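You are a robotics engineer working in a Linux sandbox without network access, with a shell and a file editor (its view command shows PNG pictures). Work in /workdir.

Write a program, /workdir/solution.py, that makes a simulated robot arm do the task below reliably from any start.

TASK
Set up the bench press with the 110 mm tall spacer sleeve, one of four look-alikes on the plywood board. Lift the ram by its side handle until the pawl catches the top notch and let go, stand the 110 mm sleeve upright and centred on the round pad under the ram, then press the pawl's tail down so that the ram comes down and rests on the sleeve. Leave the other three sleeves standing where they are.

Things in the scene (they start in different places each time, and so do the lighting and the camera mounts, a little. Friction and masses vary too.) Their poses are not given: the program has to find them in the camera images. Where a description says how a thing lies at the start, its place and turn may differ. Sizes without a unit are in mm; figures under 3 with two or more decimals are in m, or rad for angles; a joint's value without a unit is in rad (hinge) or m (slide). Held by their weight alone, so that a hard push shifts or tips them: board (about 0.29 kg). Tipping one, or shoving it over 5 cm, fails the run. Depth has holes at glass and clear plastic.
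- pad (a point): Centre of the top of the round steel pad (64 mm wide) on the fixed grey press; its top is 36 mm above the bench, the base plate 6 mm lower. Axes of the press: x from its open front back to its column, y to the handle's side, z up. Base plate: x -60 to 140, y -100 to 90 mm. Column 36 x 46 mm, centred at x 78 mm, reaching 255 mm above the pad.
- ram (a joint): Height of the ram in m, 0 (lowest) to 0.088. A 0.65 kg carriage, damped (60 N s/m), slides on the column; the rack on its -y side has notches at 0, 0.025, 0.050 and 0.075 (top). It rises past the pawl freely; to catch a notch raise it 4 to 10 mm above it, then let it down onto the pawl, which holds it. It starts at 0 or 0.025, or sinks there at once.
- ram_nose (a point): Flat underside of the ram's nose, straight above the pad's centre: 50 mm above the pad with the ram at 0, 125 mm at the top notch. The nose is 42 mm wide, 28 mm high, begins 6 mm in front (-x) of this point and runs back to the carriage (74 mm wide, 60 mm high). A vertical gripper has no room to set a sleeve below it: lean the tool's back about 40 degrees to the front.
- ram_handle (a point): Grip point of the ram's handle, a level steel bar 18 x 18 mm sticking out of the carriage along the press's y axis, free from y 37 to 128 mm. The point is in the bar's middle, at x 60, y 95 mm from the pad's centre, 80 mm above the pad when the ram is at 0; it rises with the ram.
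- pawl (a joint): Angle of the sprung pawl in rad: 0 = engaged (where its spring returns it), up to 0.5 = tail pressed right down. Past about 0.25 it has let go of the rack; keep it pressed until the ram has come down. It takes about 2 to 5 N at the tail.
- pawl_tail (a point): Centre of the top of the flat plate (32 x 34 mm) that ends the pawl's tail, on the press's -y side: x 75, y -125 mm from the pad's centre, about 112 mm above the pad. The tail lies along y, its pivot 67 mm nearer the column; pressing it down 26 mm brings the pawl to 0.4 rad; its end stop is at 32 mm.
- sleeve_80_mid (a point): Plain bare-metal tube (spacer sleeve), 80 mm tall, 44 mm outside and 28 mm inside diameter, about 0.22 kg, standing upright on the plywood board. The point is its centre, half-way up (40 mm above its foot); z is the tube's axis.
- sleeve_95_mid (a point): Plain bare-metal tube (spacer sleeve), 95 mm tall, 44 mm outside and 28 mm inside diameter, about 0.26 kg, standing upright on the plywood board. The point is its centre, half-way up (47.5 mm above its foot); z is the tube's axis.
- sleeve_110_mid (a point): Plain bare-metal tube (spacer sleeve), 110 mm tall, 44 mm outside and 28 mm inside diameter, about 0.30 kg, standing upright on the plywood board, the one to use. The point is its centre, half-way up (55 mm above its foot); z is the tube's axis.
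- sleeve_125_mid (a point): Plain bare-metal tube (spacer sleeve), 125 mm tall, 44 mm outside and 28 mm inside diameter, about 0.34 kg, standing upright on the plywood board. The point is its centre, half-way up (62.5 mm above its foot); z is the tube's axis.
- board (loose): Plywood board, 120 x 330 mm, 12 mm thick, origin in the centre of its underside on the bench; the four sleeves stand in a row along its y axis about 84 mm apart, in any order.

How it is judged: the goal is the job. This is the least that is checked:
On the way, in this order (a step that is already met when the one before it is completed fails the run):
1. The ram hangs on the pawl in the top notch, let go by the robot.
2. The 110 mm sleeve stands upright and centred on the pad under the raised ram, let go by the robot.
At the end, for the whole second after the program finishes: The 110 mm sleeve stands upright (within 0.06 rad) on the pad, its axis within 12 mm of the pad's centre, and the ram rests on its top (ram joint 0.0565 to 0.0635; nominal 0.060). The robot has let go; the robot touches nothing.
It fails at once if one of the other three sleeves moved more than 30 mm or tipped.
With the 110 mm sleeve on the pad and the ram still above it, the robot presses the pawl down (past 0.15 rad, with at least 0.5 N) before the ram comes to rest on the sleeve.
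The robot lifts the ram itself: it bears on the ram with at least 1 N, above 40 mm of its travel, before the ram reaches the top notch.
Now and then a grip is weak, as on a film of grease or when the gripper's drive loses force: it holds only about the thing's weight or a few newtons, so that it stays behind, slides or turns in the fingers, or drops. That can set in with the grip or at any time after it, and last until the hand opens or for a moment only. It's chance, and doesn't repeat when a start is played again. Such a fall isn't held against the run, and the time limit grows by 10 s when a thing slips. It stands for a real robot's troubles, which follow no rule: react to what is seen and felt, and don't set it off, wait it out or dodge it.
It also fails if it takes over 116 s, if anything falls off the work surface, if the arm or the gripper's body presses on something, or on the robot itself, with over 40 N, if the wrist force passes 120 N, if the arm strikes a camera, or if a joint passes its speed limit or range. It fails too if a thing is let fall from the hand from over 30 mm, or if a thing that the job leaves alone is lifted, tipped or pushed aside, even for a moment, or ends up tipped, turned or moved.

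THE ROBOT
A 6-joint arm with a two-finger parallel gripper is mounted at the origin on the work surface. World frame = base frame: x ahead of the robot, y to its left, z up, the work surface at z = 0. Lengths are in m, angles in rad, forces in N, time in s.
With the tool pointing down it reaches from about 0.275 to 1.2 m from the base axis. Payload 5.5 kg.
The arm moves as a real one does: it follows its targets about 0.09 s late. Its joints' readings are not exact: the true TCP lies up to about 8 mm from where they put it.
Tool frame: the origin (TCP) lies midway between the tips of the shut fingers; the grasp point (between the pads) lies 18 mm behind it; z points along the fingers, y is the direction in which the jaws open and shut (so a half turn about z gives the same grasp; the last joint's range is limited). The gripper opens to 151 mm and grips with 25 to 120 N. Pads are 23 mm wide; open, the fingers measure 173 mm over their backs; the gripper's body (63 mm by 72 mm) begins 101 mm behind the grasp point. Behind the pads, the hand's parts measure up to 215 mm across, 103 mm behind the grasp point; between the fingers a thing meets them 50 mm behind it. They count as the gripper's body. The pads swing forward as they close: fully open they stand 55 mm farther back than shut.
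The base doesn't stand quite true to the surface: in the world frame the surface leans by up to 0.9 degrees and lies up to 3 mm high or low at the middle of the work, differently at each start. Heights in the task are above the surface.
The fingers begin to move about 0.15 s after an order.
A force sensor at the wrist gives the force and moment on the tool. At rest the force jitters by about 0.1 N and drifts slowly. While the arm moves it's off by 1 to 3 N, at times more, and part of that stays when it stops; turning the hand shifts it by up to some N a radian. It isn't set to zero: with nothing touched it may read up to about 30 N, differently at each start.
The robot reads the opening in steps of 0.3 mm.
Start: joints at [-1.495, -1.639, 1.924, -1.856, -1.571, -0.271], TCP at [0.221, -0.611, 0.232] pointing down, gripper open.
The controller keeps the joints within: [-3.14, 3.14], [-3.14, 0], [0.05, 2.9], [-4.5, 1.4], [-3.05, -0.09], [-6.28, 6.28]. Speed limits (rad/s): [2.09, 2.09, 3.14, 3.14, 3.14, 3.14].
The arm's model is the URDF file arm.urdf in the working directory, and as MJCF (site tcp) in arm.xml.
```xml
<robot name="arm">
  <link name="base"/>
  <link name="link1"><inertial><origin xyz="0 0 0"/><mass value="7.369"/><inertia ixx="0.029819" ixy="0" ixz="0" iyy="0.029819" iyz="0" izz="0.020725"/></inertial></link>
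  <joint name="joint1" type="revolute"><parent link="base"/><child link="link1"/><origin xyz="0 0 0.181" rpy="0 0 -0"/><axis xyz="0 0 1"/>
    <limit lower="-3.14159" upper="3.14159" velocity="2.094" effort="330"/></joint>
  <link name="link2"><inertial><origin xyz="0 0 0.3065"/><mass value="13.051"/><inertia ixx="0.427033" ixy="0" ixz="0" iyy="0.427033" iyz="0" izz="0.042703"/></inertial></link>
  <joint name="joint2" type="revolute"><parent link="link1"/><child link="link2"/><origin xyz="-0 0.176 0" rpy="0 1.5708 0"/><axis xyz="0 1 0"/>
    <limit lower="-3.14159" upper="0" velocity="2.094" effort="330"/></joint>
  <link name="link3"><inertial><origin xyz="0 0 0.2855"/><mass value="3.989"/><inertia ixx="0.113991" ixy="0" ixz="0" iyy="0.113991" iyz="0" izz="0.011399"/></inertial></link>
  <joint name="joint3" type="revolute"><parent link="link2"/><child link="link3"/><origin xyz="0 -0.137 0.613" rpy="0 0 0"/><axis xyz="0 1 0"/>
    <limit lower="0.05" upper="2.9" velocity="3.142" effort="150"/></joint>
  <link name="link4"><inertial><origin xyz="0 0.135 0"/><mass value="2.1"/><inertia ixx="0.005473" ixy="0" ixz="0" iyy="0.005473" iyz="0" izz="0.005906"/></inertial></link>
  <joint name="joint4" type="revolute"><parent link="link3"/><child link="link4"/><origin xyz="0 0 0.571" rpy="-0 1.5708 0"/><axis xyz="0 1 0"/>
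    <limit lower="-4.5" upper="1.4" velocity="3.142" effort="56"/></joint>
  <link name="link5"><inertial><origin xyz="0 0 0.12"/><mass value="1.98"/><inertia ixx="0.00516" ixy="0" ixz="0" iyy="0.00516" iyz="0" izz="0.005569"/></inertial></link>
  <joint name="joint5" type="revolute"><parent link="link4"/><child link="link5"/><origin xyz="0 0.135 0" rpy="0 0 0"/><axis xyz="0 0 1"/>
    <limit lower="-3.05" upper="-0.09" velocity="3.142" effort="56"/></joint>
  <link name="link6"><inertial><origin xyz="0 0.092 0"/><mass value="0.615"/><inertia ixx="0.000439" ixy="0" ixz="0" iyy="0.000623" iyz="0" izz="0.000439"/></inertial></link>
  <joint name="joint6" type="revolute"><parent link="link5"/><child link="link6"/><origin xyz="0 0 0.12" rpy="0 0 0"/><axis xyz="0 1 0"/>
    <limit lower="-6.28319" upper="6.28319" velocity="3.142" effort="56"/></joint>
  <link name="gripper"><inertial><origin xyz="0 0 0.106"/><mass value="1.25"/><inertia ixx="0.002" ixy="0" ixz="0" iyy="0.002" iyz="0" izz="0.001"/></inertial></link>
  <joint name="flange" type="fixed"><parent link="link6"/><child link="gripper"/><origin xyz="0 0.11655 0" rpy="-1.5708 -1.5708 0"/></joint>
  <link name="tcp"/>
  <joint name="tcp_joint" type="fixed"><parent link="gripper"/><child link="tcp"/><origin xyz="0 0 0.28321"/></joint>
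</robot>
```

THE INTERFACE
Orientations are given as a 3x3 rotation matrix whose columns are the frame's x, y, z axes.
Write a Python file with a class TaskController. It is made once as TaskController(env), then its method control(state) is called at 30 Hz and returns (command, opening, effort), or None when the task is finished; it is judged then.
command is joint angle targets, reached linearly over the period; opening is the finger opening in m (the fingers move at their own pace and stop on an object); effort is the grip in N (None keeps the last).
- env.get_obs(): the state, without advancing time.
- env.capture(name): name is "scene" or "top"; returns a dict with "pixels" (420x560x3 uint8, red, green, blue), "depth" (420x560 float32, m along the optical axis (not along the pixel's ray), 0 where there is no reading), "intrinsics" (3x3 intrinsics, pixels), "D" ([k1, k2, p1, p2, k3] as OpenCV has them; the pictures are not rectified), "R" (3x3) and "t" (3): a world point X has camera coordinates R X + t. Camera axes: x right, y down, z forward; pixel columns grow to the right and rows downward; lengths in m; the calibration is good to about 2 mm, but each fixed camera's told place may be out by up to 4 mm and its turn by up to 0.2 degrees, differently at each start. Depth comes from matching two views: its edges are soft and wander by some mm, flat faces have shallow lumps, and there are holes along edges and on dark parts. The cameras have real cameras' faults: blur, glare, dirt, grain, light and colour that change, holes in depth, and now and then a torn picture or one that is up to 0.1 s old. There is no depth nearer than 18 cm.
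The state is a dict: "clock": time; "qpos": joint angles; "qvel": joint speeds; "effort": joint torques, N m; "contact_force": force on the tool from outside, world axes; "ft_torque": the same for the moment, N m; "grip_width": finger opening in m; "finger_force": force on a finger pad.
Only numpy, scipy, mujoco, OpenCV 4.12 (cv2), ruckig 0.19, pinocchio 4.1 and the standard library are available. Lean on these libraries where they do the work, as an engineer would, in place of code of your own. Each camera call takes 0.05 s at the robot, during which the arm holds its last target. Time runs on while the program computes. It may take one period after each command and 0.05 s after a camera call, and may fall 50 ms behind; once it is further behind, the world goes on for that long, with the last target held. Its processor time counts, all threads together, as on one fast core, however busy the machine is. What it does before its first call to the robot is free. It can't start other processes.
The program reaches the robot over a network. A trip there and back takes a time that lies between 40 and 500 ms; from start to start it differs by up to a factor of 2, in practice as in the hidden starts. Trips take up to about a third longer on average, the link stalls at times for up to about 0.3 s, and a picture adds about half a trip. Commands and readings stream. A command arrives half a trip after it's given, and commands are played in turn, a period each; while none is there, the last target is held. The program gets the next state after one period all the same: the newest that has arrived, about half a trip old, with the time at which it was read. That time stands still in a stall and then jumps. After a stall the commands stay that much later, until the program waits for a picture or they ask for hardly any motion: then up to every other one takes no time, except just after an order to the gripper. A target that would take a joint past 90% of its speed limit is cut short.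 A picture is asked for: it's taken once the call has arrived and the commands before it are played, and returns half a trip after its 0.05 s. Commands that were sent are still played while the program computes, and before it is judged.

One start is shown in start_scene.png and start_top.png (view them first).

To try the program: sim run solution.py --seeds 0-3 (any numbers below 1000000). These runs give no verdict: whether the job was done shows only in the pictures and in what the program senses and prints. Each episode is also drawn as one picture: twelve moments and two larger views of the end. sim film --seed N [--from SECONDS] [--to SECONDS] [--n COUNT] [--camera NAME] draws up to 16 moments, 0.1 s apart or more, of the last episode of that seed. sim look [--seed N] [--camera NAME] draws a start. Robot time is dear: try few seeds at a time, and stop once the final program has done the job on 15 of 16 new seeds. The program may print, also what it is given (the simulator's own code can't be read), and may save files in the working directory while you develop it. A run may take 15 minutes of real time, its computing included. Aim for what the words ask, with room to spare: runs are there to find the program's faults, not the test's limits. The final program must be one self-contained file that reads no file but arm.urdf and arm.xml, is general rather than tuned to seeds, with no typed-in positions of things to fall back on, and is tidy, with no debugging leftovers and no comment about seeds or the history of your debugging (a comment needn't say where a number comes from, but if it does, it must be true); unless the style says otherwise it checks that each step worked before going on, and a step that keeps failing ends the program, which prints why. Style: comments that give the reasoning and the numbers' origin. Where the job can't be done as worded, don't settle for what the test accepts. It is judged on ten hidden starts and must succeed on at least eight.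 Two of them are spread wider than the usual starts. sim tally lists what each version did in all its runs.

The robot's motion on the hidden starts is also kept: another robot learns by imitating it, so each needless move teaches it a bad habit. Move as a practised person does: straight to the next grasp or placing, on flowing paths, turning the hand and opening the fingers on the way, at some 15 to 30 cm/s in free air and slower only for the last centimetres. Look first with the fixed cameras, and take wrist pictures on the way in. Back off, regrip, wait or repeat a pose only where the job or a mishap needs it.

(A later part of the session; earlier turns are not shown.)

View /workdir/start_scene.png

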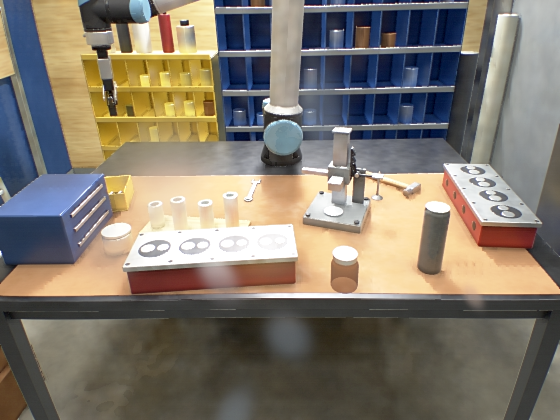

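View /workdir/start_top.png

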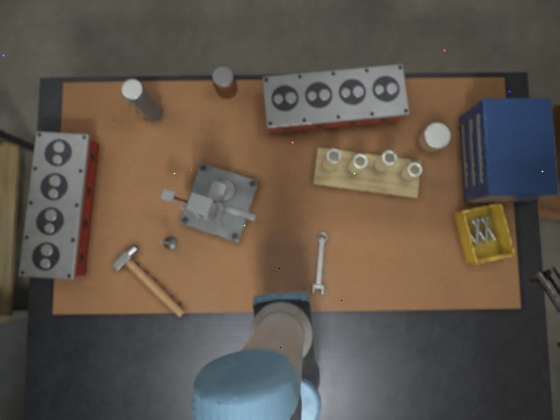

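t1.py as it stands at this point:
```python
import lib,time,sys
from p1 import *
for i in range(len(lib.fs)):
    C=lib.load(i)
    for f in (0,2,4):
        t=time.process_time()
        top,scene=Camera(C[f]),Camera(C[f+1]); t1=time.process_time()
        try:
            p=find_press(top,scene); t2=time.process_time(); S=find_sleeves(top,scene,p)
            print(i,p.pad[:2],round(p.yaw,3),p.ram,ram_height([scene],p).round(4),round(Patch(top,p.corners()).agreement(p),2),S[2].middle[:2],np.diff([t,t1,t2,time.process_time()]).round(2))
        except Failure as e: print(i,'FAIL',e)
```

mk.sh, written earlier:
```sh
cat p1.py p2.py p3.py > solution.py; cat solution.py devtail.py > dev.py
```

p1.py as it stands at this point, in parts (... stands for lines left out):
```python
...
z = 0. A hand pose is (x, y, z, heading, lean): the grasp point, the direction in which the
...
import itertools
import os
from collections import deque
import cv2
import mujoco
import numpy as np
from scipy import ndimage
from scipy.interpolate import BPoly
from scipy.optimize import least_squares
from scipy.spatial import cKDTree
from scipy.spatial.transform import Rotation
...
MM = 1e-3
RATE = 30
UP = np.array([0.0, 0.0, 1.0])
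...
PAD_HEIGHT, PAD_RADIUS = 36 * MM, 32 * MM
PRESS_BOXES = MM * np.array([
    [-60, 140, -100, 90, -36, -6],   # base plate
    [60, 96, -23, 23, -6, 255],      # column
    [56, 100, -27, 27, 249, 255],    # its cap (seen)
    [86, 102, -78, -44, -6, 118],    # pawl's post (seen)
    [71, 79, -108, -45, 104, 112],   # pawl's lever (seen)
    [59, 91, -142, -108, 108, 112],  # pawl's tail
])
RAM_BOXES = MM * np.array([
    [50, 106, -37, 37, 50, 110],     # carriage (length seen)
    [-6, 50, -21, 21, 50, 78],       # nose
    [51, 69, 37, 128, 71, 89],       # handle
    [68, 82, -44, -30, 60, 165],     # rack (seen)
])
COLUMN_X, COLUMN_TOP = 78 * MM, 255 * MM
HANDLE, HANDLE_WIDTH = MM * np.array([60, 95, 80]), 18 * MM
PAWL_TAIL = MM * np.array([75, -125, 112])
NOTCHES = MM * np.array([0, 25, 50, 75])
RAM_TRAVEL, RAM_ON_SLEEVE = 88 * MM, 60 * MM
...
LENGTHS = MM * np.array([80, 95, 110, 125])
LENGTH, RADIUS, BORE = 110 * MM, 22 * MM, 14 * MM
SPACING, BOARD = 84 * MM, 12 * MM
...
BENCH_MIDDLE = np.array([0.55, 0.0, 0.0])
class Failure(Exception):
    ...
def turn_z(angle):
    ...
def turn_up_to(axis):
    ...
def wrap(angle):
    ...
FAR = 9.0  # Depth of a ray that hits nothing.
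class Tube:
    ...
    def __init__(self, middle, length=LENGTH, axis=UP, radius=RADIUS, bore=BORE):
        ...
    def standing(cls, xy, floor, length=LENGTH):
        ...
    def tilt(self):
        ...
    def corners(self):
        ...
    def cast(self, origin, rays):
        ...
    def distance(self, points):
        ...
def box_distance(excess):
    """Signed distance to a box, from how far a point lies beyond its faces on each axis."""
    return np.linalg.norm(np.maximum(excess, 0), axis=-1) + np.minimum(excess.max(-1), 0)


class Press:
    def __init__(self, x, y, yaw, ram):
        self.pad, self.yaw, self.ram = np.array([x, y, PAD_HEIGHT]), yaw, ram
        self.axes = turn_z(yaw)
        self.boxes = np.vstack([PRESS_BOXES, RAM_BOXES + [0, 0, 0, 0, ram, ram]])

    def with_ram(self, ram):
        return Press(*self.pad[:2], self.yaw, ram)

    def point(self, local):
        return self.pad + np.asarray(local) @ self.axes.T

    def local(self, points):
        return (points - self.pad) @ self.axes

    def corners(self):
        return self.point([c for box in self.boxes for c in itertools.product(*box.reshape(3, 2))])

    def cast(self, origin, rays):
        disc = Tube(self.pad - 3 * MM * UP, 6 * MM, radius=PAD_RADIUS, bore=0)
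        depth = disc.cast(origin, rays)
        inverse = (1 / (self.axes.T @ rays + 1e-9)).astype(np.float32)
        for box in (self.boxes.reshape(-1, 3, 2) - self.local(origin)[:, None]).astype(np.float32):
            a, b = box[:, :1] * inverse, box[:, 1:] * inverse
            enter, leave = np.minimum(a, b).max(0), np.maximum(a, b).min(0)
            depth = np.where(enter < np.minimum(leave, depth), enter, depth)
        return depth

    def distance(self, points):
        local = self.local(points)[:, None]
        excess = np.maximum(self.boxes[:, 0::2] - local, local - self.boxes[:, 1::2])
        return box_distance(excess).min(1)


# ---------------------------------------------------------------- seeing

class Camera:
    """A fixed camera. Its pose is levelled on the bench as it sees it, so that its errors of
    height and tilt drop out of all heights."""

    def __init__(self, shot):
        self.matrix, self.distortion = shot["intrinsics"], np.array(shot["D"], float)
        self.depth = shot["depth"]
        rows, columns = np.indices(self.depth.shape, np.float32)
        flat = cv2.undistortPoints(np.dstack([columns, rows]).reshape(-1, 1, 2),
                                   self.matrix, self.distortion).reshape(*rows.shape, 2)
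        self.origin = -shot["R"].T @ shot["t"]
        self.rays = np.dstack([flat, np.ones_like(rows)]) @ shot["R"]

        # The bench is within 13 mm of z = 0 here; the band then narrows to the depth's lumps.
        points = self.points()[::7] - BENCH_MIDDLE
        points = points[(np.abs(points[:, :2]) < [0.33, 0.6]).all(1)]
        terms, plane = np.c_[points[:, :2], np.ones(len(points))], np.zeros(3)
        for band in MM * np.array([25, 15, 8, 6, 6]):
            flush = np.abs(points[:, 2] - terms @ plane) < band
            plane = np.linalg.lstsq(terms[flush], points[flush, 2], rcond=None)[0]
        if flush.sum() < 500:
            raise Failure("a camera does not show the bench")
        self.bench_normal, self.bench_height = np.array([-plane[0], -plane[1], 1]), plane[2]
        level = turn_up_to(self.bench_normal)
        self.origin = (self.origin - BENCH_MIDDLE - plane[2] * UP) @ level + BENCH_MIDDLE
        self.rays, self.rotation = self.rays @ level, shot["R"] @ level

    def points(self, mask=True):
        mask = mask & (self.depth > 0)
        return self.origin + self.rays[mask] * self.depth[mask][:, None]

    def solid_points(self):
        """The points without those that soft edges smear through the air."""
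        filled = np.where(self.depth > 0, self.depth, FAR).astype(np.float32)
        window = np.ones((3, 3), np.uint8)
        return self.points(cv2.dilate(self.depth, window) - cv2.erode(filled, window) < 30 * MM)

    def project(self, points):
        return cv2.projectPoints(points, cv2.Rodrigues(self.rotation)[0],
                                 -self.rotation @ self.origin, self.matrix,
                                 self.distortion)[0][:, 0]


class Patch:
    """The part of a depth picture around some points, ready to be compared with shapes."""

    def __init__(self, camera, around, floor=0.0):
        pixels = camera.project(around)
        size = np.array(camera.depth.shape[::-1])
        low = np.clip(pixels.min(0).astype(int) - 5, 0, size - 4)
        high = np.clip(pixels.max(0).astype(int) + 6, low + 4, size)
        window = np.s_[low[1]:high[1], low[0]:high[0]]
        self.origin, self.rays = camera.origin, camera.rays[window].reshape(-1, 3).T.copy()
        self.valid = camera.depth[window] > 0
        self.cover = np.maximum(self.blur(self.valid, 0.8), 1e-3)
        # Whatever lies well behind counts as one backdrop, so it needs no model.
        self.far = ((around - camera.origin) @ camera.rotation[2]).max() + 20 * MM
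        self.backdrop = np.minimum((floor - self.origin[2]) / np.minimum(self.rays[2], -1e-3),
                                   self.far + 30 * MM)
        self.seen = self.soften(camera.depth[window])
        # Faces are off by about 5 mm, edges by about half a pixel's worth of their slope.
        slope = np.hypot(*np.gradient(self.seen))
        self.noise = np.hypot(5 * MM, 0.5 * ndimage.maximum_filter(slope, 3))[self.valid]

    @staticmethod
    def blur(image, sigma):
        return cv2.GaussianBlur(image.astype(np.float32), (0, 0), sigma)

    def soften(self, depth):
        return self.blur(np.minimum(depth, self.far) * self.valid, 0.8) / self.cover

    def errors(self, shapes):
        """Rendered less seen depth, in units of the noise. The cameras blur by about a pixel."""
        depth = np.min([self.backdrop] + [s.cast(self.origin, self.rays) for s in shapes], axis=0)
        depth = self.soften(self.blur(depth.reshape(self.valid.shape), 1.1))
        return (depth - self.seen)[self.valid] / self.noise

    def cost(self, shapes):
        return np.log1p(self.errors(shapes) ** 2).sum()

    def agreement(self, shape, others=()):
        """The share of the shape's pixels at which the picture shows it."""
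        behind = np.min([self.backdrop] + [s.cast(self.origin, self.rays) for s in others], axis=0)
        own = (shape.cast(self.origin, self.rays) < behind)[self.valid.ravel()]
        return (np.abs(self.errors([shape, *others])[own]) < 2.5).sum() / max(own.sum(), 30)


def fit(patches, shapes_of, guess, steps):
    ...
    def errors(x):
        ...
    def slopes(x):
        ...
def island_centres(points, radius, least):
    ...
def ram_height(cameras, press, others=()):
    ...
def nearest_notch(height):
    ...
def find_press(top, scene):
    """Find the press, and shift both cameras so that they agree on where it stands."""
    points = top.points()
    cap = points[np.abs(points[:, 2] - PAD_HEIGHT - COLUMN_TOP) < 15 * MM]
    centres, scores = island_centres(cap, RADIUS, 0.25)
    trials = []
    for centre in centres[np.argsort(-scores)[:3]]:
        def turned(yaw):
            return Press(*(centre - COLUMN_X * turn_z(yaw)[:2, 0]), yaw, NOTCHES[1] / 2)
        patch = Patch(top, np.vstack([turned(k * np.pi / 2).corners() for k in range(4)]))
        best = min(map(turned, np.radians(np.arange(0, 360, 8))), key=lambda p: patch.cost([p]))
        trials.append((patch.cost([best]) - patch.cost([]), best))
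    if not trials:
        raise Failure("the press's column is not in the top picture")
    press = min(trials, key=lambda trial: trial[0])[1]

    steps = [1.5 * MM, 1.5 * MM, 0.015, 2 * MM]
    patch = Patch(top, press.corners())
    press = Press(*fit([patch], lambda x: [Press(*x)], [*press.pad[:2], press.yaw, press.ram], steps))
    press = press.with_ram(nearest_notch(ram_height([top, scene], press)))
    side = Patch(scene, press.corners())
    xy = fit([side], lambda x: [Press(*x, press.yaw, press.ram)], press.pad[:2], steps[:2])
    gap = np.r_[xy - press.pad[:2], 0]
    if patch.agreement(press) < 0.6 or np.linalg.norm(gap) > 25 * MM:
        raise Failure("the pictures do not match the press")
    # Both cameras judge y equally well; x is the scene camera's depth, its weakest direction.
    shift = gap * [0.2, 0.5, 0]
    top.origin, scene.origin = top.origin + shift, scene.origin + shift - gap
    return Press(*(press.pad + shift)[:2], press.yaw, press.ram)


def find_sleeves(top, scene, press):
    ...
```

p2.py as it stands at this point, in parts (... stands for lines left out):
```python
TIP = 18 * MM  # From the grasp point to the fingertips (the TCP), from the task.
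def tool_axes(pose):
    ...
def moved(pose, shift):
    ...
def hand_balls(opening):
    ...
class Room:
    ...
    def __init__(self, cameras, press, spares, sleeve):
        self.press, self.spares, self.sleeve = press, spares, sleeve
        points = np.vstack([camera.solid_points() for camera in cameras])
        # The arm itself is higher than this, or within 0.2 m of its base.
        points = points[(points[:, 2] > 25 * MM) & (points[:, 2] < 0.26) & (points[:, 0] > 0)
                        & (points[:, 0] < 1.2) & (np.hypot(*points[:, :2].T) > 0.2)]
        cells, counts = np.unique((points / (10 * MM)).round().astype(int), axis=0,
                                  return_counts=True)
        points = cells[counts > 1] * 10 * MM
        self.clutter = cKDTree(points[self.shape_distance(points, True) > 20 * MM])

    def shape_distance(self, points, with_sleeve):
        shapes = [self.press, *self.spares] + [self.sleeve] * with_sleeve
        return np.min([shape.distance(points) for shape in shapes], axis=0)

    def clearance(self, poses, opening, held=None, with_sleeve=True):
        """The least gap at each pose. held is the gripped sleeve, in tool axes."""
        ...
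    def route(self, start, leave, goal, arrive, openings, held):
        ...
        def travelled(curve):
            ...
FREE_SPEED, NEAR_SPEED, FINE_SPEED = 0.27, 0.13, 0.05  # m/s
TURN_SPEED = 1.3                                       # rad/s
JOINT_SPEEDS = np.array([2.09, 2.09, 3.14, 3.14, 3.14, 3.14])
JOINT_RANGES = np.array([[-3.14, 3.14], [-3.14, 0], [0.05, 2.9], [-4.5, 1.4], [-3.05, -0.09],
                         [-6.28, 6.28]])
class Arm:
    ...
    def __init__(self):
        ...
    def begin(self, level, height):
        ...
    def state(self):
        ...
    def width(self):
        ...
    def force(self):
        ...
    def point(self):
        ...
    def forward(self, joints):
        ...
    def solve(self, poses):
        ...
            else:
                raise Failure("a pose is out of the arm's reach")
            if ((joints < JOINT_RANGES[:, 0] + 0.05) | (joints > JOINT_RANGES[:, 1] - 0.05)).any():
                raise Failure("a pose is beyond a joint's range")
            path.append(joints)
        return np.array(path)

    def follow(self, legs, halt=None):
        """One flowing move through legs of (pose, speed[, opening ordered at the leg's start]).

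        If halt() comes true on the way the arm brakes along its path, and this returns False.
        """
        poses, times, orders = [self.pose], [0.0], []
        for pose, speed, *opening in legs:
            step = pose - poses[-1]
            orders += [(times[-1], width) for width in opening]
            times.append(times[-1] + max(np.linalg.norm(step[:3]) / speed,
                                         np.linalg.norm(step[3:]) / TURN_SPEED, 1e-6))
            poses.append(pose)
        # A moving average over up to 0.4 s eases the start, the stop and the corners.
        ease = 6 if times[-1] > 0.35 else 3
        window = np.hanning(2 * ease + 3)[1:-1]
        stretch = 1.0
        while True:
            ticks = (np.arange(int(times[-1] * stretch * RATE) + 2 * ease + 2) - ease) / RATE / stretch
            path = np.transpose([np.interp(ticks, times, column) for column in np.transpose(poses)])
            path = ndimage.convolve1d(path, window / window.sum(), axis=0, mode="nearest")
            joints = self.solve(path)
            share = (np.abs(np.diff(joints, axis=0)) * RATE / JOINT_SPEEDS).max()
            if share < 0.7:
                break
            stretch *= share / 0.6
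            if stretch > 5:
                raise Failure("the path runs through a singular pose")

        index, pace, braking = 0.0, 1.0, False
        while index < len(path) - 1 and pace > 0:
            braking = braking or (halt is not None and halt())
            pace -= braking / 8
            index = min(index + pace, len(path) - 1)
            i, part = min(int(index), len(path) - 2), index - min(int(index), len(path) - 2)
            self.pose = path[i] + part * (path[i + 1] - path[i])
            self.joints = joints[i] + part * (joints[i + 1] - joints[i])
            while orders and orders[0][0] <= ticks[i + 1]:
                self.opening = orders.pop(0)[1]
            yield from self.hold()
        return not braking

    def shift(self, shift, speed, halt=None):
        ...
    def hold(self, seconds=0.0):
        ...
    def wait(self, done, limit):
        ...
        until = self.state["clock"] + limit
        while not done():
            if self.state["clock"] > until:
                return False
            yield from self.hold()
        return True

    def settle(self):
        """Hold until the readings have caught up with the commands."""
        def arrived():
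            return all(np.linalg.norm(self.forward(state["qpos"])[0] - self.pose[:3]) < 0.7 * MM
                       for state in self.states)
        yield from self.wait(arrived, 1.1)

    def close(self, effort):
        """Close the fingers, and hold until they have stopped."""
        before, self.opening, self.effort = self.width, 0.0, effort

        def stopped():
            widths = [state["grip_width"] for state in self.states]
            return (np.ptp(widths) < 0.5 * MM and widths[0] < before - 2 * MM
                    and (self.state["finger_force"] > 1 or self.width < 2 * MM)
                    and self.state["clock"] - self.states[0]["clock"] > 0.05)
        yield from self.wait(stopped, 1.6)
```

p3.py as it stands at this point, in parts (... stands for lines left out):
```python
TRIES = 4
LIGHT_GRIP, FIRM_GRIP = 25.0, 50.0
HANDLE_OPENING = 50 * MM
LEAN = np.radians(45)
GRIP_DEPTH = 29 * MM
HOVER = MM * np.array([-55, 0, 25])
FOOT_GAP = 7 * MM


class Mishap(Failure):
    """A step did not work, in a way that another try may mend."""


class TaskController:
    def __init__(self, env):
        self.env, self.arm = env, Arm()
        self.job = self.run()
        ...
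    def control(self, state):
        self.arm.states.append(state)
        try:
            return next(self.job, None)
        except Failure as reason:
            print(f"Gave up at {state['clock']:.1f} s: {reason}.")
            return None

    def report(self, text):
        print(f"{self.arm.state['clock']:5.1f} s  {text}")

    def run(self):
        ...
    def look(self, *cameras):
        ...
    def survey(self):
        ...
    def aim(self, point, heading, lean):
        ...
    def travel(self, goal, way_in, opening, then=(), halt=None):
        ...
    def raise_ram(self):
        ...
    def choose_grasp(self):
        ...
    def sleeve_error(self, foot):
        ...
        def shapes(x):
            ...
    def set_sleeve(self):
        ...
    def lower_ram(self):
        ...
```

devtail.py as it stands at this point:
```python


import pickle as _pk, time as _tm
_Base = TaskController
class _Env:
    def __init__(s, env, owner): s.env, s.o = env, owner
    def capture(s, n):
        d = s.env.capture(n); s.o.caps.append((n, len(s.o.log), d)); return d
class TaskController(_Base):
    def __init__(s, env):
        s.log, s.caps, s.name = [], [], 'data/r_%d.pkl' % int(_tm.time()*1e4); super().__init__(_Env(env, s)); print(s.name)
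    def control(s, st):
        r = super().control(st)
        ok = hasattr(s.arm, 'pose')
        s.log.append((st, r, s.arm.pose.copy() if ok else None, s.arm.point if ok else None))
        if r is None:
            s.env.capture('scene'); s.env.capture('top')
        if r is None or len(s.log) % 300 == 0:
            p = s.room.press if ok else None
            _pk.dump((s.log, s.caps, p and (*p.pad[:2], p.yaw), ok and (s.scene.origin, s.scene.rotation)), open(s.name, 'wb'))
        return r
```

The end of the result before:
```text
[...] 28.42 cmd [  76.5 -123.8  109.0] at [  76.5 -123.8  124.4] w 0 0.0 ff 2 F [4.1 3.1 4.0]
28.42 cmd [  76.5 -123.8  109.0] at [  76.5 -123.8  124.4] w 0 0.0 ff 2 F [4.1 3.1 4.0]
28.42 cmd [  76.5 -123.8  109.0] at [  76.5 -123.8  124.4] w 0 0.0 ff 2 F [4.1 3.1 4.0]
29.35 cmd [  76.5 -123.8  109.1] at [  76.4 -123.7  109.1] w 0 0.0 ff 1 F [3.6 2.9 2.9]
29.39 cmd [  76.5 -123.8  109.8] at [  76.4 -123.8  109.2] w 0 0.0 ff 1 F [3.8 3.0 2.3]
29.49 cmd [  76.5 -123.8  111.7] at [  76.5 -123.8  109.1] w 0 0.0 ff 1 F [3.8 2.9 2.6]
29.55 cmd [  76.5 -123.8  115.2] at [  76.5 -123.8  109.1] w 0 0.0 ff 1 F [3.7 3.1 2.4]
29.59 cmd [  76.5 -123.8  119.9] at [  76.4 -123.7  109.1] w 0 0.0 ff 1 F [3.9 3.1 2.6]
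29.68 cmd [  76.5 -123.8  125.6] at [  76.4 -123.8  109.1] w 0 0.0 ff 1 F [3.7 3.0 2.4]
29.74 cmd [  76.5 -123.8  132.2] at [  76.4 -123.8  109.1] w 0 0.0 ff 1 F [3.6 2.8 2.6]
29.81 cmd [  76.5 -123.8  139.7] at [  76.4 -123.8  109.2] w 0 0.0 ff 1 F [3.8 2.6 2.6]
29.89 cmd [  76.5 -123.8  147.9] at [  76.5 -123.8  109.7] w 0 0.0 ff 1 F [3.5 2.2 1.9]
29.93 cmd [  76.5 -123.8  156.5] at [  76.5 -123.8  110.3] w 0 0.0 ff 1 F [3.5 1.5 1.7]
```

```bash
cd /workdir; python3 - <<'E'
import re
s=open('p1.py').read()
s=s.replace('''        self.valid = camera.depth[window] > 0
''','''        # What stands well in front (the arm, say) is left out, like the holes. What lies well
        # behind counts as one backdrop, so that it needs no model.
        depths = (around - camera.origin) @ camera.rotation[2]
        self.valid, self.far = camera.depth[window] > depths.min() - 40 * MM, depths.max() + 20 * MM
''').replace('''        # Whatever lies well behind counts as one backdrop, so it needs no model.
        self.far = ((around - camera.origin) @ camera.rotation[2]).max() + 20 * MM
''','').replace('''        own = (shape.cast(self.origin, self.rays) < behind)[self.valid.ravel()]
        return (np.abs(self.errors([shape, *others])[own]) < 2.5).sum() / max(own.sum(), 30)
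''','''        own = shape.cast(self.origin, self.rays) < behind
        errors = self.errors([shape, *others])[own[self.valid.ravel()]]
        return (np.abs(errors) < 2.5).sum() / max(own.sum(), 30)
''').replace("patch.agreement(press) < 0.6","patch.agreement(press) < 0.55")
s+='''

def held_sleeve(scene, press, foot):
    """The foot of a sleeve that hangs upright in the hand, about where foot says, or None.

    Only its lower part is compared, since the hand hides the top.
    """
    def shapes(x):
        return [Tube.standing(x, x[2]), press]
    patch = Patch(scene, Tube.standing(foot, foot[2] - 35 * MM, 80 * MM).corners())
    guesses = [foot + MM * np.array([x, y, -sunk]) for x in (-12, 0, 12) for y in (-7, 0, 7)
               for sunk in (0, 12, 24, 36)]
    foot = fit([patch], shapes, min(guesses, key=lambda x: patch.cost(shapes(x))),
               MM * np.array([2, 1.5, 2]))
    print('      held agree', patch.agreement(shapes(foot)[0], [press]))
    return foot if patch.agreement(shapes(foot)[0], [press]) > 0.45 else None


def foot_on_pad(scene, press, foot, grip=None):
    """Where the foot of the sleeve on the pad is, or None if no sleeve is to be seen there.

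    If the sleeve is still held at the point grip, it is taken to lean from there.
    """
    def shapes(xy):
        base = np.r_[xy, PAD_HEIGHT]
        axis = UP if grip is None else (grip - base) / np.linalg.norm(grip - base)
        return [Tube(base + LENGTH / 2 * axis, axis=axis), press]
    around = Tube([*foot[:2], PAD_HEIGHT + 22 * MM], 44 * MM, radius=PAD_RADIUS).corners()
    patch = Patch(scene, around)
    guesses = [foot[:2] + press.axes[:2, :2] @ [x, y] * MM
               for x in (-36, -24, -12, 0, 12) for y in (-8, 0, 8)]
    xy = fit([patch], shapes, min(guesses, key=lambda xy: patch.cost(shapes(xy))),
             MM * np.array([2, 1.5]))
    print('      pad agree', patch.agreement(shapes(xy)[0], [press]))
    return np.r_[xy, PAD_HEIGHT] if patch.agreement(shapes(xy)[0], [press]) > 0.55 else None


def loose_sleeve(top, scene, known, is_new):
    """A sleeve that has left the hand, standing or lying, or None if it is not in view.

    It is looked for among the points that is_new() says were not there before.
    """
    points = np.vstack([top.solid_points(), scene.solid_points()])
    points = points[(points[:, 2] > 28 * MM) & (points[:, 2] < 0.16)]
    points = points[is_new(points)]
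    if len(points) < 40:
        return None
    plan = cKDTree(points[:, :2])
    middle = points[plan.query_ball_point(points[:, :2], 30 * MM, return_length=True).argmax()]
    for _ in range(3):
        heap = points[plan.query_ball_point(middle[:2], 65 * MM)]
        middle = heap.mean(0)
    crest = np.percentile(heap[:, 2], 95)
    around = Tube([*middle[:2], crest / 2], crest + 20 * MM, radius=70 * MM).corners()
    patches = [Patch(camera, around) for camera in (top, scene)]

    def tilted(x):
        return [Tube(x[:3], axis=turn_z(x[3]) @ [np.cos(x[4]), 0, np.sin(x[4])]), *known]

    def upright(x):
        return [Tube(x), *known]

    def cost(shapes):
        return sum(patch.cost(shapes) for patch in patches)

    # The scene camera sees only the near side, which draws the heap's middle towards it.
    places = [middle[:2] - [back, 0] for back in (0, 12 * MM)]
    standing = min(([*xy, crest - LENGTH / 2] for xy in places), key=lambda x: cost(upright(x)))
    lying = min(([*xy, crest - RADIUS - np.sin(pitch) * LENGTH / 2, yaw, pitch] for xy in places
                 for pitch in (0, 0.5) for yaw in np.radians(np.arange(0, 360 if pitch else 180, 20))),
                key=lambda x: cost(tilted(x)))
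    sleeve = min(upright(fit(patches, upright, standing, [2 * MM] * 3)),
                 tilted(fit(patches, tilted, lying, [2 * MM] * 3 + [0.05, 0.05])), key=cost)[0]
    from_top, from_scene = (patch.agreement(sleeve, known) for patch in patches)
    print('      loose', sleeve.middle, sleeve.axis, from_top, from_scene)
    # The scene camera alone cannot tell which way a lying sleeve points well enough to grasp it.
    if from_top < 0.6 and (from_scene < 0.6 or sleeve.tilt > 0.2):
        return None
    return Tube(sleeve.middle) if sleeve.tilt < 0.2 else sleeve
'''
open('p1.py','w').write(s)

s=open('p2.py').read()
a=s.index('    def settle(self)'); b=s.index('    def close(self')
s=s[:a]+'''    def steady(self, read, tolerance):
        """Whether read(state) has stopped changing. In a stall the clock stands still too."""
        return (self.state["clock"] - self.states[0]["clock"] > 0.05
                and np.ptp([read(state) for state in self.states], axis=0).max() < tolerance)

    def settle(self):
        """Hold until the readings show the arm at rest at its target, give or take its flex."""
        yield from self.wait(lambda: np.linalg.norm(self.point - self.pose[:3]) < 5 * MM and
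                             self.steady(lambda s: self.forward(s["qpos"])[0], 0.4 * MM), 1.2)

'''+'''    def close(self, effort):
        """Close the fingers, and hold until they have stopped."""
        before, self.opening, self.effort = self.width, 0.0, effort
        yield from self.wait(lambda: self.width < before - 3 * MM and
                             self.steady(lambda s: s["grip_width"], 0.7 * MM), 2.0)
'''
s=s.replace('''        # The arm itself is higher than this, or within 0.2 m of its base.
        points = points[(points[:, 2] > 25 * MM) & (points[:, 2] < 0.26) & (points[:, 0] > 0)
                        & (points[:, 0] < 1.2) & (np.hypot(*points[:, :2].T) > 0.2)]
''','''        points = points[self.covers(points)]
''').replace('''    def shape_distance(''','''    @staticmethod
    def covers(points):
        """Which points stand out of the bench within reach. At the start all of the arm is
        higher than these, or nearer to its base."""
        reach = np.hypot(*points[:, :2].T)
        return ((points[:, 2] > 25 * MM) & (points[:, 2] < 0.26) & (points[:, 0] > 0)
                & (reach > 0.2) & (reach < 1.2))

    def is_new(self, points, pose, opening):
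        """Which points belong to neither the things known nor the hand."""
        balls = hand_balls(opening)
        hand = cKDTree(pose[:3] + balls[:, :3] @ tool_axes(pose).T)
        return (self.covers(points) & (self.shape_distance(points, False) > 10 * MM)
                & (self.clutter.query(points, distance_upper_bound=0.1)[0] > 15 * MM)
                & (hand.query(points)[0] > 25 * MM))

    def shape_distance(''').replace("[self.sleeve] * with_sleeve","([self.sleeve] if with_sleeve and self.sleeve else [])")
open('p2.py','w').write(s)
E
cat > p3.py <<'E'


# ---------------------------------------------------------------- the job

TRIES = 4
# The lightest grip is for contact with the press, since it caps the force of a misfit.
LIGHT_GRIP, FIRM_GRIP = 25.0, 50.0
HANDLE_OPENING = 50 * MM  # Leaves 16 mm on each side of the bar.
RELEASE_OPENING = 68 * MM
# With this lean and depth of grip (below the sleeve's top) the pads pass some 10 mm below the
# ram's nose, and the sleeve's rim stays some 10 mm short of the hand's inside.
LEAN, GRIP_DEPTH = np.radians(45), 29 * MM
# Here the sleeve's foot is shown to the camera: the sleeve is 27 mm short of the nose, and the
# foot high enough above the base plate to stand out in depth.
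HOVER = MM * np.array([-55, 0, 30])
FOOT_GAP = 7 * MM  # Half of the 15 mm between sleeve and nose.
# The fingertips' inner edge meets the tail some 56 mm from its pivot. There the pawl lets go at
# 14 mm and meets its stop at 30 mm.
PAWL_STROKE = 23 * MM


class Mishap(Failure):
    """A step did not work, in a way that another try may mend."""


class TaskController:
    def __init__(self, env):
        self.env, self.arm = env, Arm()
        self.job = self.run()
        self.way_out = np.zeros(3)  # The straight retreat with which the next move must begin.
        self.offset = np.zeros(3)   # The arm's reading of a place less the cameras'.
        self.held = None            # The gripped sleeve in tool axes, its axis to its top.

    def control(self, state):
        self.arm.states.append(state)
        try:
            return next(self.job, None)
        except Failure as reason:
            print(f"Gave up at {state['clock']:.1f} s: {reason}.")
            return None

    def report(self, text):
        print(f"{self.arm.state['clock']:5.1f} s  {text}")

    def run(self):
        for step in (self.survey, self.raise_ram, self.set_sleeve, self.lower_ram):
            for attempt in range(1, TRIES + 1):
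                try:
                    yield from step()
                    break
                except Mishap as reason:
                    if attempt == TRIES:
                        raise
                    self.report(f"trying again: {reason}")
        yield from self.arm.shift(self.way_out, NEAR_SPEED)
        self.report("done")

    def look(self, name="scene"):
        """Take a picture. It is taken once all commands so far have been played."""
        self.cameras[name].depth = self.env.capture(name)["depth"]
        return self.cameras[name]

    def survey(self):
        try:
            self.cameras = {name: Camera(self.env.capture(name)) for name in ("top", "scene")}
            top, scene = self.cameras.values()
            press = find_press(top, scene)
            sleeves = find_sleeves(top, scene, press)
        except Failure as reason:
            raise Mishap(reason) from None
        sleeve = next(s for s in sleeves if s.length == LENGTH)
        self.room = Room((top, scene), press, [s for s in sleeves if s is not sleeve], sleeve)
        # The bench is within 3 mm of z = 0, and each camera misjudges its height by more than
        # that, so their figures get little weight.
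        self.arm.begin(turn_up_to(0.65 * top.bench_normal + 0.35 * scene.bench_normal),
                       0.2 * (top.bench_height + scene.bench_height))
        self.home = self.arm.pose
        self.report(f"press at {press.pad[:2].round(3)}, turned {press.yaw:.2f}, ram at "
                    f"{press.ram:.3f}; 110 mm sleeve at {sleeve.middle[:2].round(3)}")
        yield from self.arm.hold()

    # ------------------------------------------------------------ getting about

    def aim(self, point, heading, lean):
        """The arm's pose for a grasp, or for its half-turned twin if that is less of a turn."""
        now = self.arm.pose[3]
        if self.held is None and abs(wrap(heading - now)) > np.pi / 2:
            heading, lean = heading + np.pi, -lean
        return np.r_[point + self.offset, now + wrap(heading - now), lean]

    def way_to(self, goal, way_in, opening):
        """The legs of a move to goal, whose last stretch is straight and starts way_in from it."""
        arm = self.arm
        way_out, self.way_out = self.way_out, np.zeros(3)
        step = goal - arm.pose
        if (np.linalg.norm(step[:2]) < 25 * MM and np.abs(step[3:]).max() < 0.1
                and self.held is None and abs(arm.opening - opening) < 8 * MM):
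            return [(goal, 0.6 * NEAR_SPEED, opening)]  # The fingers are astride already.
        start, gate = moved(arm.pose, way_out), moved(goal, way_in)
        leave, arrive = (v / max(np.linalg.norm(v), 1e-6) for v in (way_out, way_in))
        openings = (arm.opening, opening) if self.held is None else (2 * RADIUS, 2 * RADIUS)
        curve = self.room.route(moved(start, -self.offset), leave, moved(gate, -self.offset),
                                arrive, openings, self.held)
        return [(start, NEAR_SPEED), (start, FREE_SPEED, opening),
                *[(moved(pose, self.offset), FREE_SPEED) for pose in curve],
                (moved(goal, 0.25 * way_in), NEAR_SPEED), (goal, 0.6 * NEAR_SPEED)]

    # ------------------------------------------------------------ step 1: the ram

    def raise_ram(self):
        arm, press = self.arm, self.room.press
        across = press.axes[:, 0]
        grasp = self.aim(press.point(HANDLE + press.ram * UP), press.yaw + np.pi / 2, 0)
        yield from arm.follow(self.way_to(grasp, 45 * MM * UP, HANDLE_OPENING))
        unloaded = arm.force
        yield from arm.close(LIGHT_GRIP)
        self.report(f"   grip {arm.width:.4f} ff {arm.state['finger_force']:.0f} F {((arm.force-unloaded)@press.axes).round(1)} {((arm.point-arm.pose[:3])@press.axes*1000).round(1)}")
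        if arm.width > HANDLE_WIDTH / 2:
            # Off centre, one finger meets the bar first. The arm gives, the fingers bend (some
            # 0.015 mm per N) and the rest of the error stays as a gap at the other finger. The
            # sum is taken out as the lift begins.
            push = (arm.force - unloaded) @ across
            error = ((arm.point - grasp[:3]) @ across + 0.015 * MM * push
                     + np.sign(push) * max(arm.width - HANDLE_WIDTH + MM, 0) / 2)
            centred = moved(grasp, error * across)
            # The pawl needs 4 to 10 mm of extra lift, and the arm sags 1 mm under the ram.
            lifted = moved(centred, (NOTCHES[-1] + 8 * MM - press.ram) * UP)
            yield from arm.follow([(centred, FINE_SPEED / 2), (lifted, 0.09, 0.0, FIRM_GRIP)],
                                  halt=lambda: arm.width < HANDLE_WIDTH / 2)
            yield from arm.settle()
            self.report(f"   top {arm.width:.4f} ff {arm.state['finger_force']:.0f} F {((arm.force-unloaded)@press.axes).round(1)} {((arm.point-arm.pose[:3])@press.axes*1000).round(1)} err {error*1000:.1f}")
            self.offset += error * across
        if arm.width > HANDLE_WIDTH / 2:
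            yield from arm.shift(-6 * MM * UP, FINE_SPEED)

        # By the time of the picture the fingers are off, and a ram that has not caught has sunk.
        arm.opening, self.way_out = HANDLE_OPENING, 40 * MM * UP
        yield from arm.hold(0.5)
        height = ram_height([self.look()], press)
        self.room.press = press.with_ram(nearest_notch(height))
        if self.room.press.ram != NOTCHES[-1]:
            raise Mishap(f"the ram is at {height:.3f}, not in the top notch")
        self.report(f"the ram hangs in the top notch {height:.4f}")

    # ------------------------------------------------------------ step 2: the sleeve

    def set_sleeve(self):
        if self.room.sleeve is None:
            yield from self.search()
        press = self.room.press
        on_pad = (self.room.sleeve.tilt == 0 and
                  np.linalg.norm(press.local(self.room.sleeve.middle)[:2]) < PAD_RADIUS)
        yield from self.pick(on_pad)
        if on_pad:
            foot = press.pad
            legs = [(moved(self.arm.pose, FOOT_GAP * UP), FINE_SPEED)]
        else:
            foot = yield from self.carry()
            # Down to the height of the gap while still 10 mm short of the nose.
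            legs = [(self.holding_at(press.point([-38 * MM, 0, FOOT_GAP])), 0.08)]
        yield from self.put_down(legs, foot)

    def holding_at(self, foot):
        """The pose, leaning to the press's front, in which the held sleeve stands at foot."""
        lean = np.arctan2(-self.held.axis[0], -self.held.axis[2])
        pose = self.aim(foot + LENGTH / 2 * UP, self.room.press.yaw + np.pi * (lean < 0), lean)
        return moved(pose, -tool_axes(pose) @ self.held.middle)

    def dropped(self):
        return self.arm.width < 2 * RADIUS - 10 * MM

    def lose(self, reason):
        self.held = self.room.sleeve = None
        raise Mishap(reason)

    def choose_grasp(self, on_pad):
        """The grasp with the most room: (pose, opening, direction of the sleeve's top).

        In every one the fingers lie at LEAN to the sleeve's axis, as the press requires. A lying
        sleeve taken so, by either end, comes upright when the hand leans the other way.
        """
        room, sleeve = self.room, self.room.sleeve
        below_top = LENGTH / 2 - GRIP_DEPTH
        if sleeve.tilt == 0:
            turns = [0.0] if on_pad else np.radians(np.arange(-80, 81, 8))
            grasps = [(np.r_[sleeve.middle + below_top * UP, room.press.yaw + turn, LEAN], UP, turn)
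                      for turn in turns]
        else:
            # 4 mm above the axis, so that the fingertips clear the bench by about 7 mm.
            grasps = [(np.r_[sleeve.middle + below_top * top + 4 * MM * UP,
                             np.arctan2(-top[1], -top[0]), np.pi / 2 - LEAN - np.arcsin(top[2])],
                       top, np.arccos(top[0])) for top in (sleeve.axis, -sleeve.axis)]
        options = []
        for pose, top, turn in grasps:
            back = -65 * MM * tool_axes(pose)[:, 2]
            approach = [moved(pose, k * back) for k in np.linspace(0, 1, 5)]
            lift = [moved(pose, z * UP) for z in ([FOOT_GAP] if on_pad else (0.02, 0.04, 0.06))]
            lift_gap = room.clearance(lift, 2 * RADIUS, with_sleeve=False).min()
            for opening in MM * np.array([62, 68, 74]):
                gap = min(room.clearance(approach, opening, with_sleeve=False).min(), lift_gap,
                          opening / 2 - RADIUS)
                # A radian of extra turning is worth 3 mm of room; of equal gaps the wider jaws.
                options.append((gap - 3 * MM * abs(turn) + 0.01 * opening, gap, pose, opening, top))
        for _, gap, pose, opening, top in sorted(options, key=lambda option: -option[0]):
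            pose = self.aim(pose[:3], *pose[3:])
            if gap > 0 and self.arm.reaches(pose):
                self.report(f"   grasp gap {gap:.4f} pose {pose.round(2)} opening {opening}")
                return pose, opening, top
        raise Failure("there is no room for the fingers around the sleeve")

    def pick(self, on_pad):
        arm, sleeve = self.arm, self.room.sleeve
        grasp, opening, top = self.choose_grasp(on_pad)
        axes = tool_axes(grasp)
        yield from arm.follow(self.way_to(grasp, -65 * MM * axes[:, 2], opening))
        yield from arm.close(FIRM_GRIP)
        self.report(f"   grip {arm.width:.4f} ff {arm.state['finger_force']:.0f}")
        if abs(arm.width - 2 * RADIUS) > 6 * MM:
            width, arm.opening, self.way_out = arm.width, opening, -65 * MM * axes[:, 2]
            yield from arm.hold(0.4)
            self.lose(f"the fingers stopped at {width:.3f}, not on the sleeve")
        self.held = Tube((sleeve.middle + self.offset - grasp[:3]) @ axes, axis=top @ axes)
        # Straight up first: the sleeve clears the board, and stays standing if it stays behind.
        # One that was lying needs more height to swing upright.
        self.way_out = (55 * MM if sleeve.tilt == 0 else 90 * MM) * UP

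    def carry(self):
        """Bring the sleeve before the press and see how it hangs. Returns where it can go."""
        arm, press = self.arm, self.room.press
        hover = self.holding_at(press.point(HOVER))
        legs = self.way_to(hover, press.axes @ [-15 * MM, 0, 15 * MM], 0.0)
        if not (yield from arm.follow(legs, halt=self.dropped)):
            self.lose("the sleeve slipped out of the fingers")
        yield from arm.hold(0.15)
        for _ in range(2):
            foot = held_sleeve(self.look(), press, press.point(HOVER))
            yield from arm.hold()
            if self.dropped():
                self.lose("the sleeve slipped out of the fingers")
            if foot is not None:
                break
        else:
            raise Failure("the sleeve is in the fingers, but not seen to hang upright")

        ahead, aside, above = press.local(foot) - HOVER
        self.report(f"   hover {ahead*1000:.1f} {aside*1000:.1f} {above*1000:.1f} ff {arm.state['finger_force']:.0f} w {arm.width:.4f}")
        # The jaws centre the sleeve, so an error across is the arm's. The other two are how the
        # sleeve sits in the fingers, if they exceed the 3 mm or so that depth is off by.
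        self.offset -= aside * press.axes[:, 1]
        ahead, above = (e * e * e / (e * e + (4 * MM) ** 2) for e in (ahead, above))
        self.held.middle += press.axes @ [ahead, 0, above] @ tool_axes(hover)
        # If it has slid down far the hand would meet the nose. The sleeve then goes down short of
        # the centre, though well on the pad, to be gripped afresh.
        return press.point([-np.clip(-above - 14 * MM, 0, 20 * MM), 0, 0])

    def put_down(self, legs, foot):
        arm, press = self.arm, self.room.press
        down = self.holding_at(foot)
        carrying = arm.force[2]
        legs += [(moved(down, FOOT_GAP * UP), 0.08), (moved(down, -1 * MM * UP), FINE_SPEED, 0.0, LIGHT_GRIP)]
        yield from arm.follow(legs, halt=self.dropped)
        self.way_out = -70 * MM * tool_axes(down)[:, 2]
        yield from arm.hold(0.1)
        seen = foot_on_pad(self.look(), press, foot, foot + (LENGTH - GRIP_DEPTH) * UP)
        # The pad has the sleeve once it bears most of its 3 N. Each further step adds some 20 N.
        for _ in range(6):
            yield from arm.hold(4 / RATE)
            yield from arm.settle()
            self.report(f"   down {arm.force[2] - carrying:.1f} {None if seen is None else (press.local(seen)*1000).round(1)}")
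            if self.dropped() or arm.force[2] - carrying > 2.5:
                break
            yield from arm.shift(-2.5 * MM * UP, FINE_SPEED)
            yield from arm.hold(0.5)
        if seen is not None and not self.dropped():
            # A foot that dragged has left the sleeve leaning; it is righted before it is let go.
            lag = (seen - foot) @ press.axes[:, 0]
            if abs(lag) > 12 * MM:
                yield from arm.shift(lag * press.axes[:, 0], FINE_SPEED)

        arm.opening, self.held = RELEASE_OPENING, None
        yield from arm.hold(0.5)
        for _ in range(2):
            seen = foot_on_pad(self.look(), press, foot)
            if seen is not None:
                break
        else:
            self.lose("the sleeve does not stand on the pad")
        self.room.sleeve = Tube.standing(seen, PAD_HEIGHT)
        miss = np.linalg.norm(seen - press.pad)
        if miss > 8 * MM:  # 12 mm is allowed, and the picture may be 4 mm out.
            raise Mishap(f"the sleeve is {miss / MM:.0f} mm off the pad's centre")
        self.report(f"the sleeve stands on the pad, seen {miss / MM:.0f} mm off its centre {(press.local(seen)*1000).round(1)}")

    def search(self):
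        """Find a lost sleeve: from where the hand is or, failing that, with the arm out of view."""
        arm, room = self.arm, self.room
        yield from arm.shift(self.way_out, NEAR_SPEED)
        self.way_out = np.zeros(3)
        before, parked = None, False
        for _ in range(8):
            sleeve = loose_sleeve(self.look("top"), self.look(), [room.press, *room.spares],
                                  lambda p: room.is_new(p, moved(arm.pose, -self.offset), arm.opening))
            yield from arm.hold()
            if sleeve is None and not parked:
                home = self.aim(self.home[:3], *self.home[3:])
                yield from arm.follow(self.way_to(home, np.zeros(3), RELEASE_OPENING))
                parked = True
            # One that lies may be rolling still, so it has to be seen twice in the same place.
            elif sleeve and (sleeve.tilt == 0 or before and
                             np.linalg.norm(sleeve.middle - before.middle) < 4 * MM):
                room.sleeve = sleeve
                self.report(f"found it {'lying' if sleeve.tilt else 'standing'} at "
                            f"{sleeve.middle.round(3)}")
                return
            before = sleeve
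        raise Failure("the sleeve is nowhere to be seen at rest")

    # ------------------------------------------------------------ step 3: the pawl

    def lower_ram(self):
        arm, press = self.arm, self.room.press
        touch = self.aim(press.point(PAWL_TAIL) + TIP * UP, press.yaw, 0)
        # The tail's height is known only to 8 mm, so the stroke is counted from the first touch,
        # and made slowly enough for the news of that to arrive in time.
        speed, met = 28 * MM, []

        def far_enough():
            if not met and arm.state["finger_force"] > 0.3 and abs(arm.point[2] - touch[2]) < 14 * MM:
                met.append(arm.point[2] + 0.5 * MM)
            braking = speed * 3.5 / RATE
            return bool(met) and arm.pose[2] - braking < met[0] - PAWL_STROKE
        legs = self.way_to(moved(touch, 8 * MM * UP), 30 * MM * UP, 0.0)
        yield from arm.follow(legs + [(moved(touch, -(PAWL_STROKE + 8 * MM) * UP), speed)], far_enough)
        self.way_out = (touch[2] + 50 * MM - arm.pose[2]) * UP
        yield from arm.hold(0.2)  # The ram needs 0.15 s to sink its 15 mm.
        height = ram_height([self.look()], press, [self.room.sleeve])
        yield from arm.hold()
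        self.report(f"   pawl met {[round((m-touch[2])*1000,1) for m in met]} end {(arm.pose[2]-touch[2])*1000:.1f} ff {arm.state['finger_force']:.1f} ram {height:.4f}")
        if height > (RAM_ON_SLEEVE + NOTCHES[-1]) / 2:
            raise Mishap("the pawl has not let go")
        if height < RAM_ON_SLEEVE - 8 * MM:
            raise Failure(f"the ram has sunk to {height:.3f}, past the sleeve's top")
        self.report(f"the ram rests on the sleeve, seen at {height:.3f}")
E
python3 - <<'E'
s=open('/workdir/p2.py').read()
s=s.replace('''legs of (pose, speed[, opening ordered at the leg's start]).
''','''legs of (pose, speed[, opening[, effort]]).

        An opening and an effort are ordered at the start of their leg.''').replace('''        for pose, speed, *opening in legs:''','''        for pose, speed, *order in legs:''').replace('''            orders += [(times[-1], width) for width in opening]
''','''            if order:
                orders.append((times[-1], *order))
''').replace('''                self.opening = orders.pop(0)[1]
''','''                _, self.opening, *effort = orders.pop(0)
                self.effort = effort[0] if effort else self.effort
''').replace('''    def follow(self''','''    def reaches(self, pose):
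        try:
            self.solve(np.linspace(self.pose, pose, 12))
        except Failure:
            return False
        return True

    def follow(self''')
open('/workdir/p2.py','w').write(s)
E
sed -i 's/s.scene.origin, s.scene.rotation/s.cameras["scene"].origin, s.cameras["scene"].rotation/' devtail.py
sh mk.sh; OMP_NUM_THREADS=1 python3 t1.py | awk 'NR%3==1'; sim run dev.py --seeds 1-4
```

```text
0 [0.5862 0.1747] 2.766 0.025 0.0225 0.88 [ 0.5071 -0.1374] [0.07 0.2  0.19]
1 [0.6095 0.2451] 2.792 0.0 -0.0025 0.89 [ 0.5291 -0.0692] [0.05 0.23 0.19]
2 [0.599  0.1014] 2.806 0.025 0.025 0.89 [ 0.5849 -0.2797] [0.05 0.23 0.18]
3 [0.5729 0.1742] 2.678 0.025 0.0225 0.89 [ 0.4106 -0.3454] [0.05 0.21 0.19]
4 [0.6002 0.1972] 2.613 0.025 0.025 0.91 [ 0.5804 -0.1742] [0.05 0.23 0.17]
5 [0.6237 0.1767] 2.739 0.0 -0.0025 0.93 [ 0.6163 -0.2769] [0.05 0.24 0.17]
6 [0.6217 0.0419] 2.618 0.025 0.0225 0.87 [ 0.457  -0.3266] [0.05 0.22 0.18]
7 [0.5394 0.1852] 2.594 0.025 0.025 0.88 [ 0.3866 -0.3133] [0.05 0.21 0.2 ]
8 [0.5192 0.2609] 3.037 0.025 0.025 0.88 [ 0.6527 -0.2164] [0.05 0.21 0.21]
9 [0.5404 0.1002] 2.669 0.025 0.0225 0.89 [ 0.5274 -0.3946] [0.04 0.23 0.2 ]
10 [0.5008 0.1987] 2.92 0.0 -0.0025 0.9 [ 0.5108 -0.1837] [0.05 0.22 0.2 ]
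11 [0.6112 0.1649] 3.04 0.0 0.0 0.88 [ 0.4353 -0.2459] [0.05 0.23 0.22]
seed 1: ran (26.79 s, 0.56 s of it while the program computed)
  peaks (forces smoothed over 0.04 s; joint_speed as a share of its limit): {'wrist_N': 59.72, 'joint_speed': 0.59}
  printed:
    data/r_17992222647169.pkl
      0.0 s  press at [0.599 0.101], turned 2.81, ram at 0.025; 110 mm sleeve at [ 0.585 -0.28 ]
      5.9 s     grip 0.0177 ff 23 F [44.5  5.2 40.1] [ 2.4  0.  -0.4]
      7.5 s     top 0.0154 ff 53 F [-4.6 -2.  -5.7] [-0.1 -0.1 -0.2] err 3.4
      8.4 s  the ram hangs in the top notch 0.0725
      8.4 s     grasp gap 0.0150 pose [ 0.58 -0.28  0.09  2.81  0.79] opening 0.074
     12.5 s     grip 0.0420 ff 52
          held agree 0.9065934065934066
     15.8 s     hover 2.7 -6.4 0.2 ff 51 w 0.0420
          pad agree 0.9069767441860465
     18.0 s     down 18.0 [7.1 0.8 0. ]
          pad agree 0.9250720461095101
     18.5 s  the sleeve stands on the pad, seen 3 mm off its centre [2.5 1.3 0. ]
     23.2 s     pawl met [np.float64(-3.2)] end -26.8 ff 1.3 ram 0.0600
     23.2 s  the ram rests on the sleeve, seen at 0.060
     24.2 s  done
seed 2: ran (27.62 s, 0.56 s of it while the program computed)
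  peaks (forces smoothed over 0.04 s; joint_speed as a share of its limit): {'wrist_N': 39.45, 'joint_speed': 0.63}
  printed:
    data/r_17992222646481.pkl
      0.0 s  press at [0.609 0.245], turned 2.79, ram at 0.000; 110 mm sleeve at [ 0.529 -0.069]
      6.1 s     grip 0.0170 ff 23 F [27.   6.5 29.7] [ 1.4 -0.  -0. ]
      8.0 s     top 0.0149 ff 53 F [-5.5 -4.5 -6.1] [-0.2 -0.2 -0.1] err 1.8
      8.8 s  the ram hangs in the top notch 0.0725
      8.8 s     grasp gap 0.0150 pose [ 0.53 -0.07  0.09  2.37  0.79] opening 0.074
     12.7 s     grip 0.0420 ff 51
          held agree 0.85995085995086
     15.7 s     hover 1.9 -4.5 -3.6 ff 51 w 0.0420
          pad agree 0.917989417989418
     17.9 s     down 0.2 [2.5 3.  0. ]
     18.8 s     down 23.0 [2.5 3.  0. ]
          pad agree 0.8944591029023746
     19.3 s  the sleeve stands on the pad, seen 2 mm off its centre [2.4 0.2 0. ]
     24.1 s     pawl met [np.float64(-6.5)] end -29.2 ff 1.2 ram 0.0575
     24.1 s  the ram rests on the sleeve, seen at 0.058
     25.1 s  done
seed 3: ran (16.67 s, 0.65 s of it while the program computed)
  peaks (forces smoothed over 0.04 s; joint_speed as a share of its limit): {'wrist_N': 61.88, 'joint_speed': 0.33}
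  printed:
    data/r_17992222646633.pkl
      0.0 s  press at [0.573 0.174], turned 2.68, ram at 0.025; 110 mm sleeve at [ 0.411 -0.345]
      6.3 s     grip 0.0195 ff 22 F [44.8 10.  41.1] [ 2.3  0.1 -0.3]
      8.1 s     top 0.0152 ff 53 F [-6.1 -0.2 -7.8] [-0.2  0.  -0.3] err 4.3
      9.0 s  the ram hangs in the top notch 0.0750
      9.0 s     grasp gap 0.0150 pose [ 0.41 -0.34  0.09  0.37 -0.79] opening 0.074
     13.7 s     grip 0.0425 ff 51
    Gave up at 13.7 s: there is no clear way for the hand.
seed 4: ran (16.07 s, 0.78 s of it while the program computed)
  peaks (forces smoothed over 0.04 s; joint_speed as a share of its limit): {'wrist_N': 37.01, 'joint_speed': 0.56}
  printed:
    data/r_17992222647406.pkl
      0.0 s  press at [0.6   0.197], turned 2.61, ram at 0.025; 110 mm sleeve at [ 0.58  -0.174]
      6.5 s     grip 0.0172 ff 23 F [26.9  8.9 27.9] [1.3 0.  0.1]
      8.1 s     top 0.0154 ff 53 F [-5.1 -3.  -7.6] [-0.1 -0.1 -0.2] err 1.8
      8.9 s  the ram hangs in the top notch 0.0750
      8.9 s     grasp gap 0.0150 pose [ 0.58 -0.17  0.09  2.33  0.79] opening 0.074
     13.3 s     grip 0.0420 ff 51
    Gave up at 13.3 s: there is no clear way for the hand.
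seed 1 drawn, picture: /workdir/pics/film_19_1.png
seed 2 drawn, picture: /workdir/pics/film_19_2.png
seed 3 drawn, picture: /workdir/pics/film_19_3.png
seed 4 drawn, picture: /workdir/pics/film_19_4.png
4 run
```

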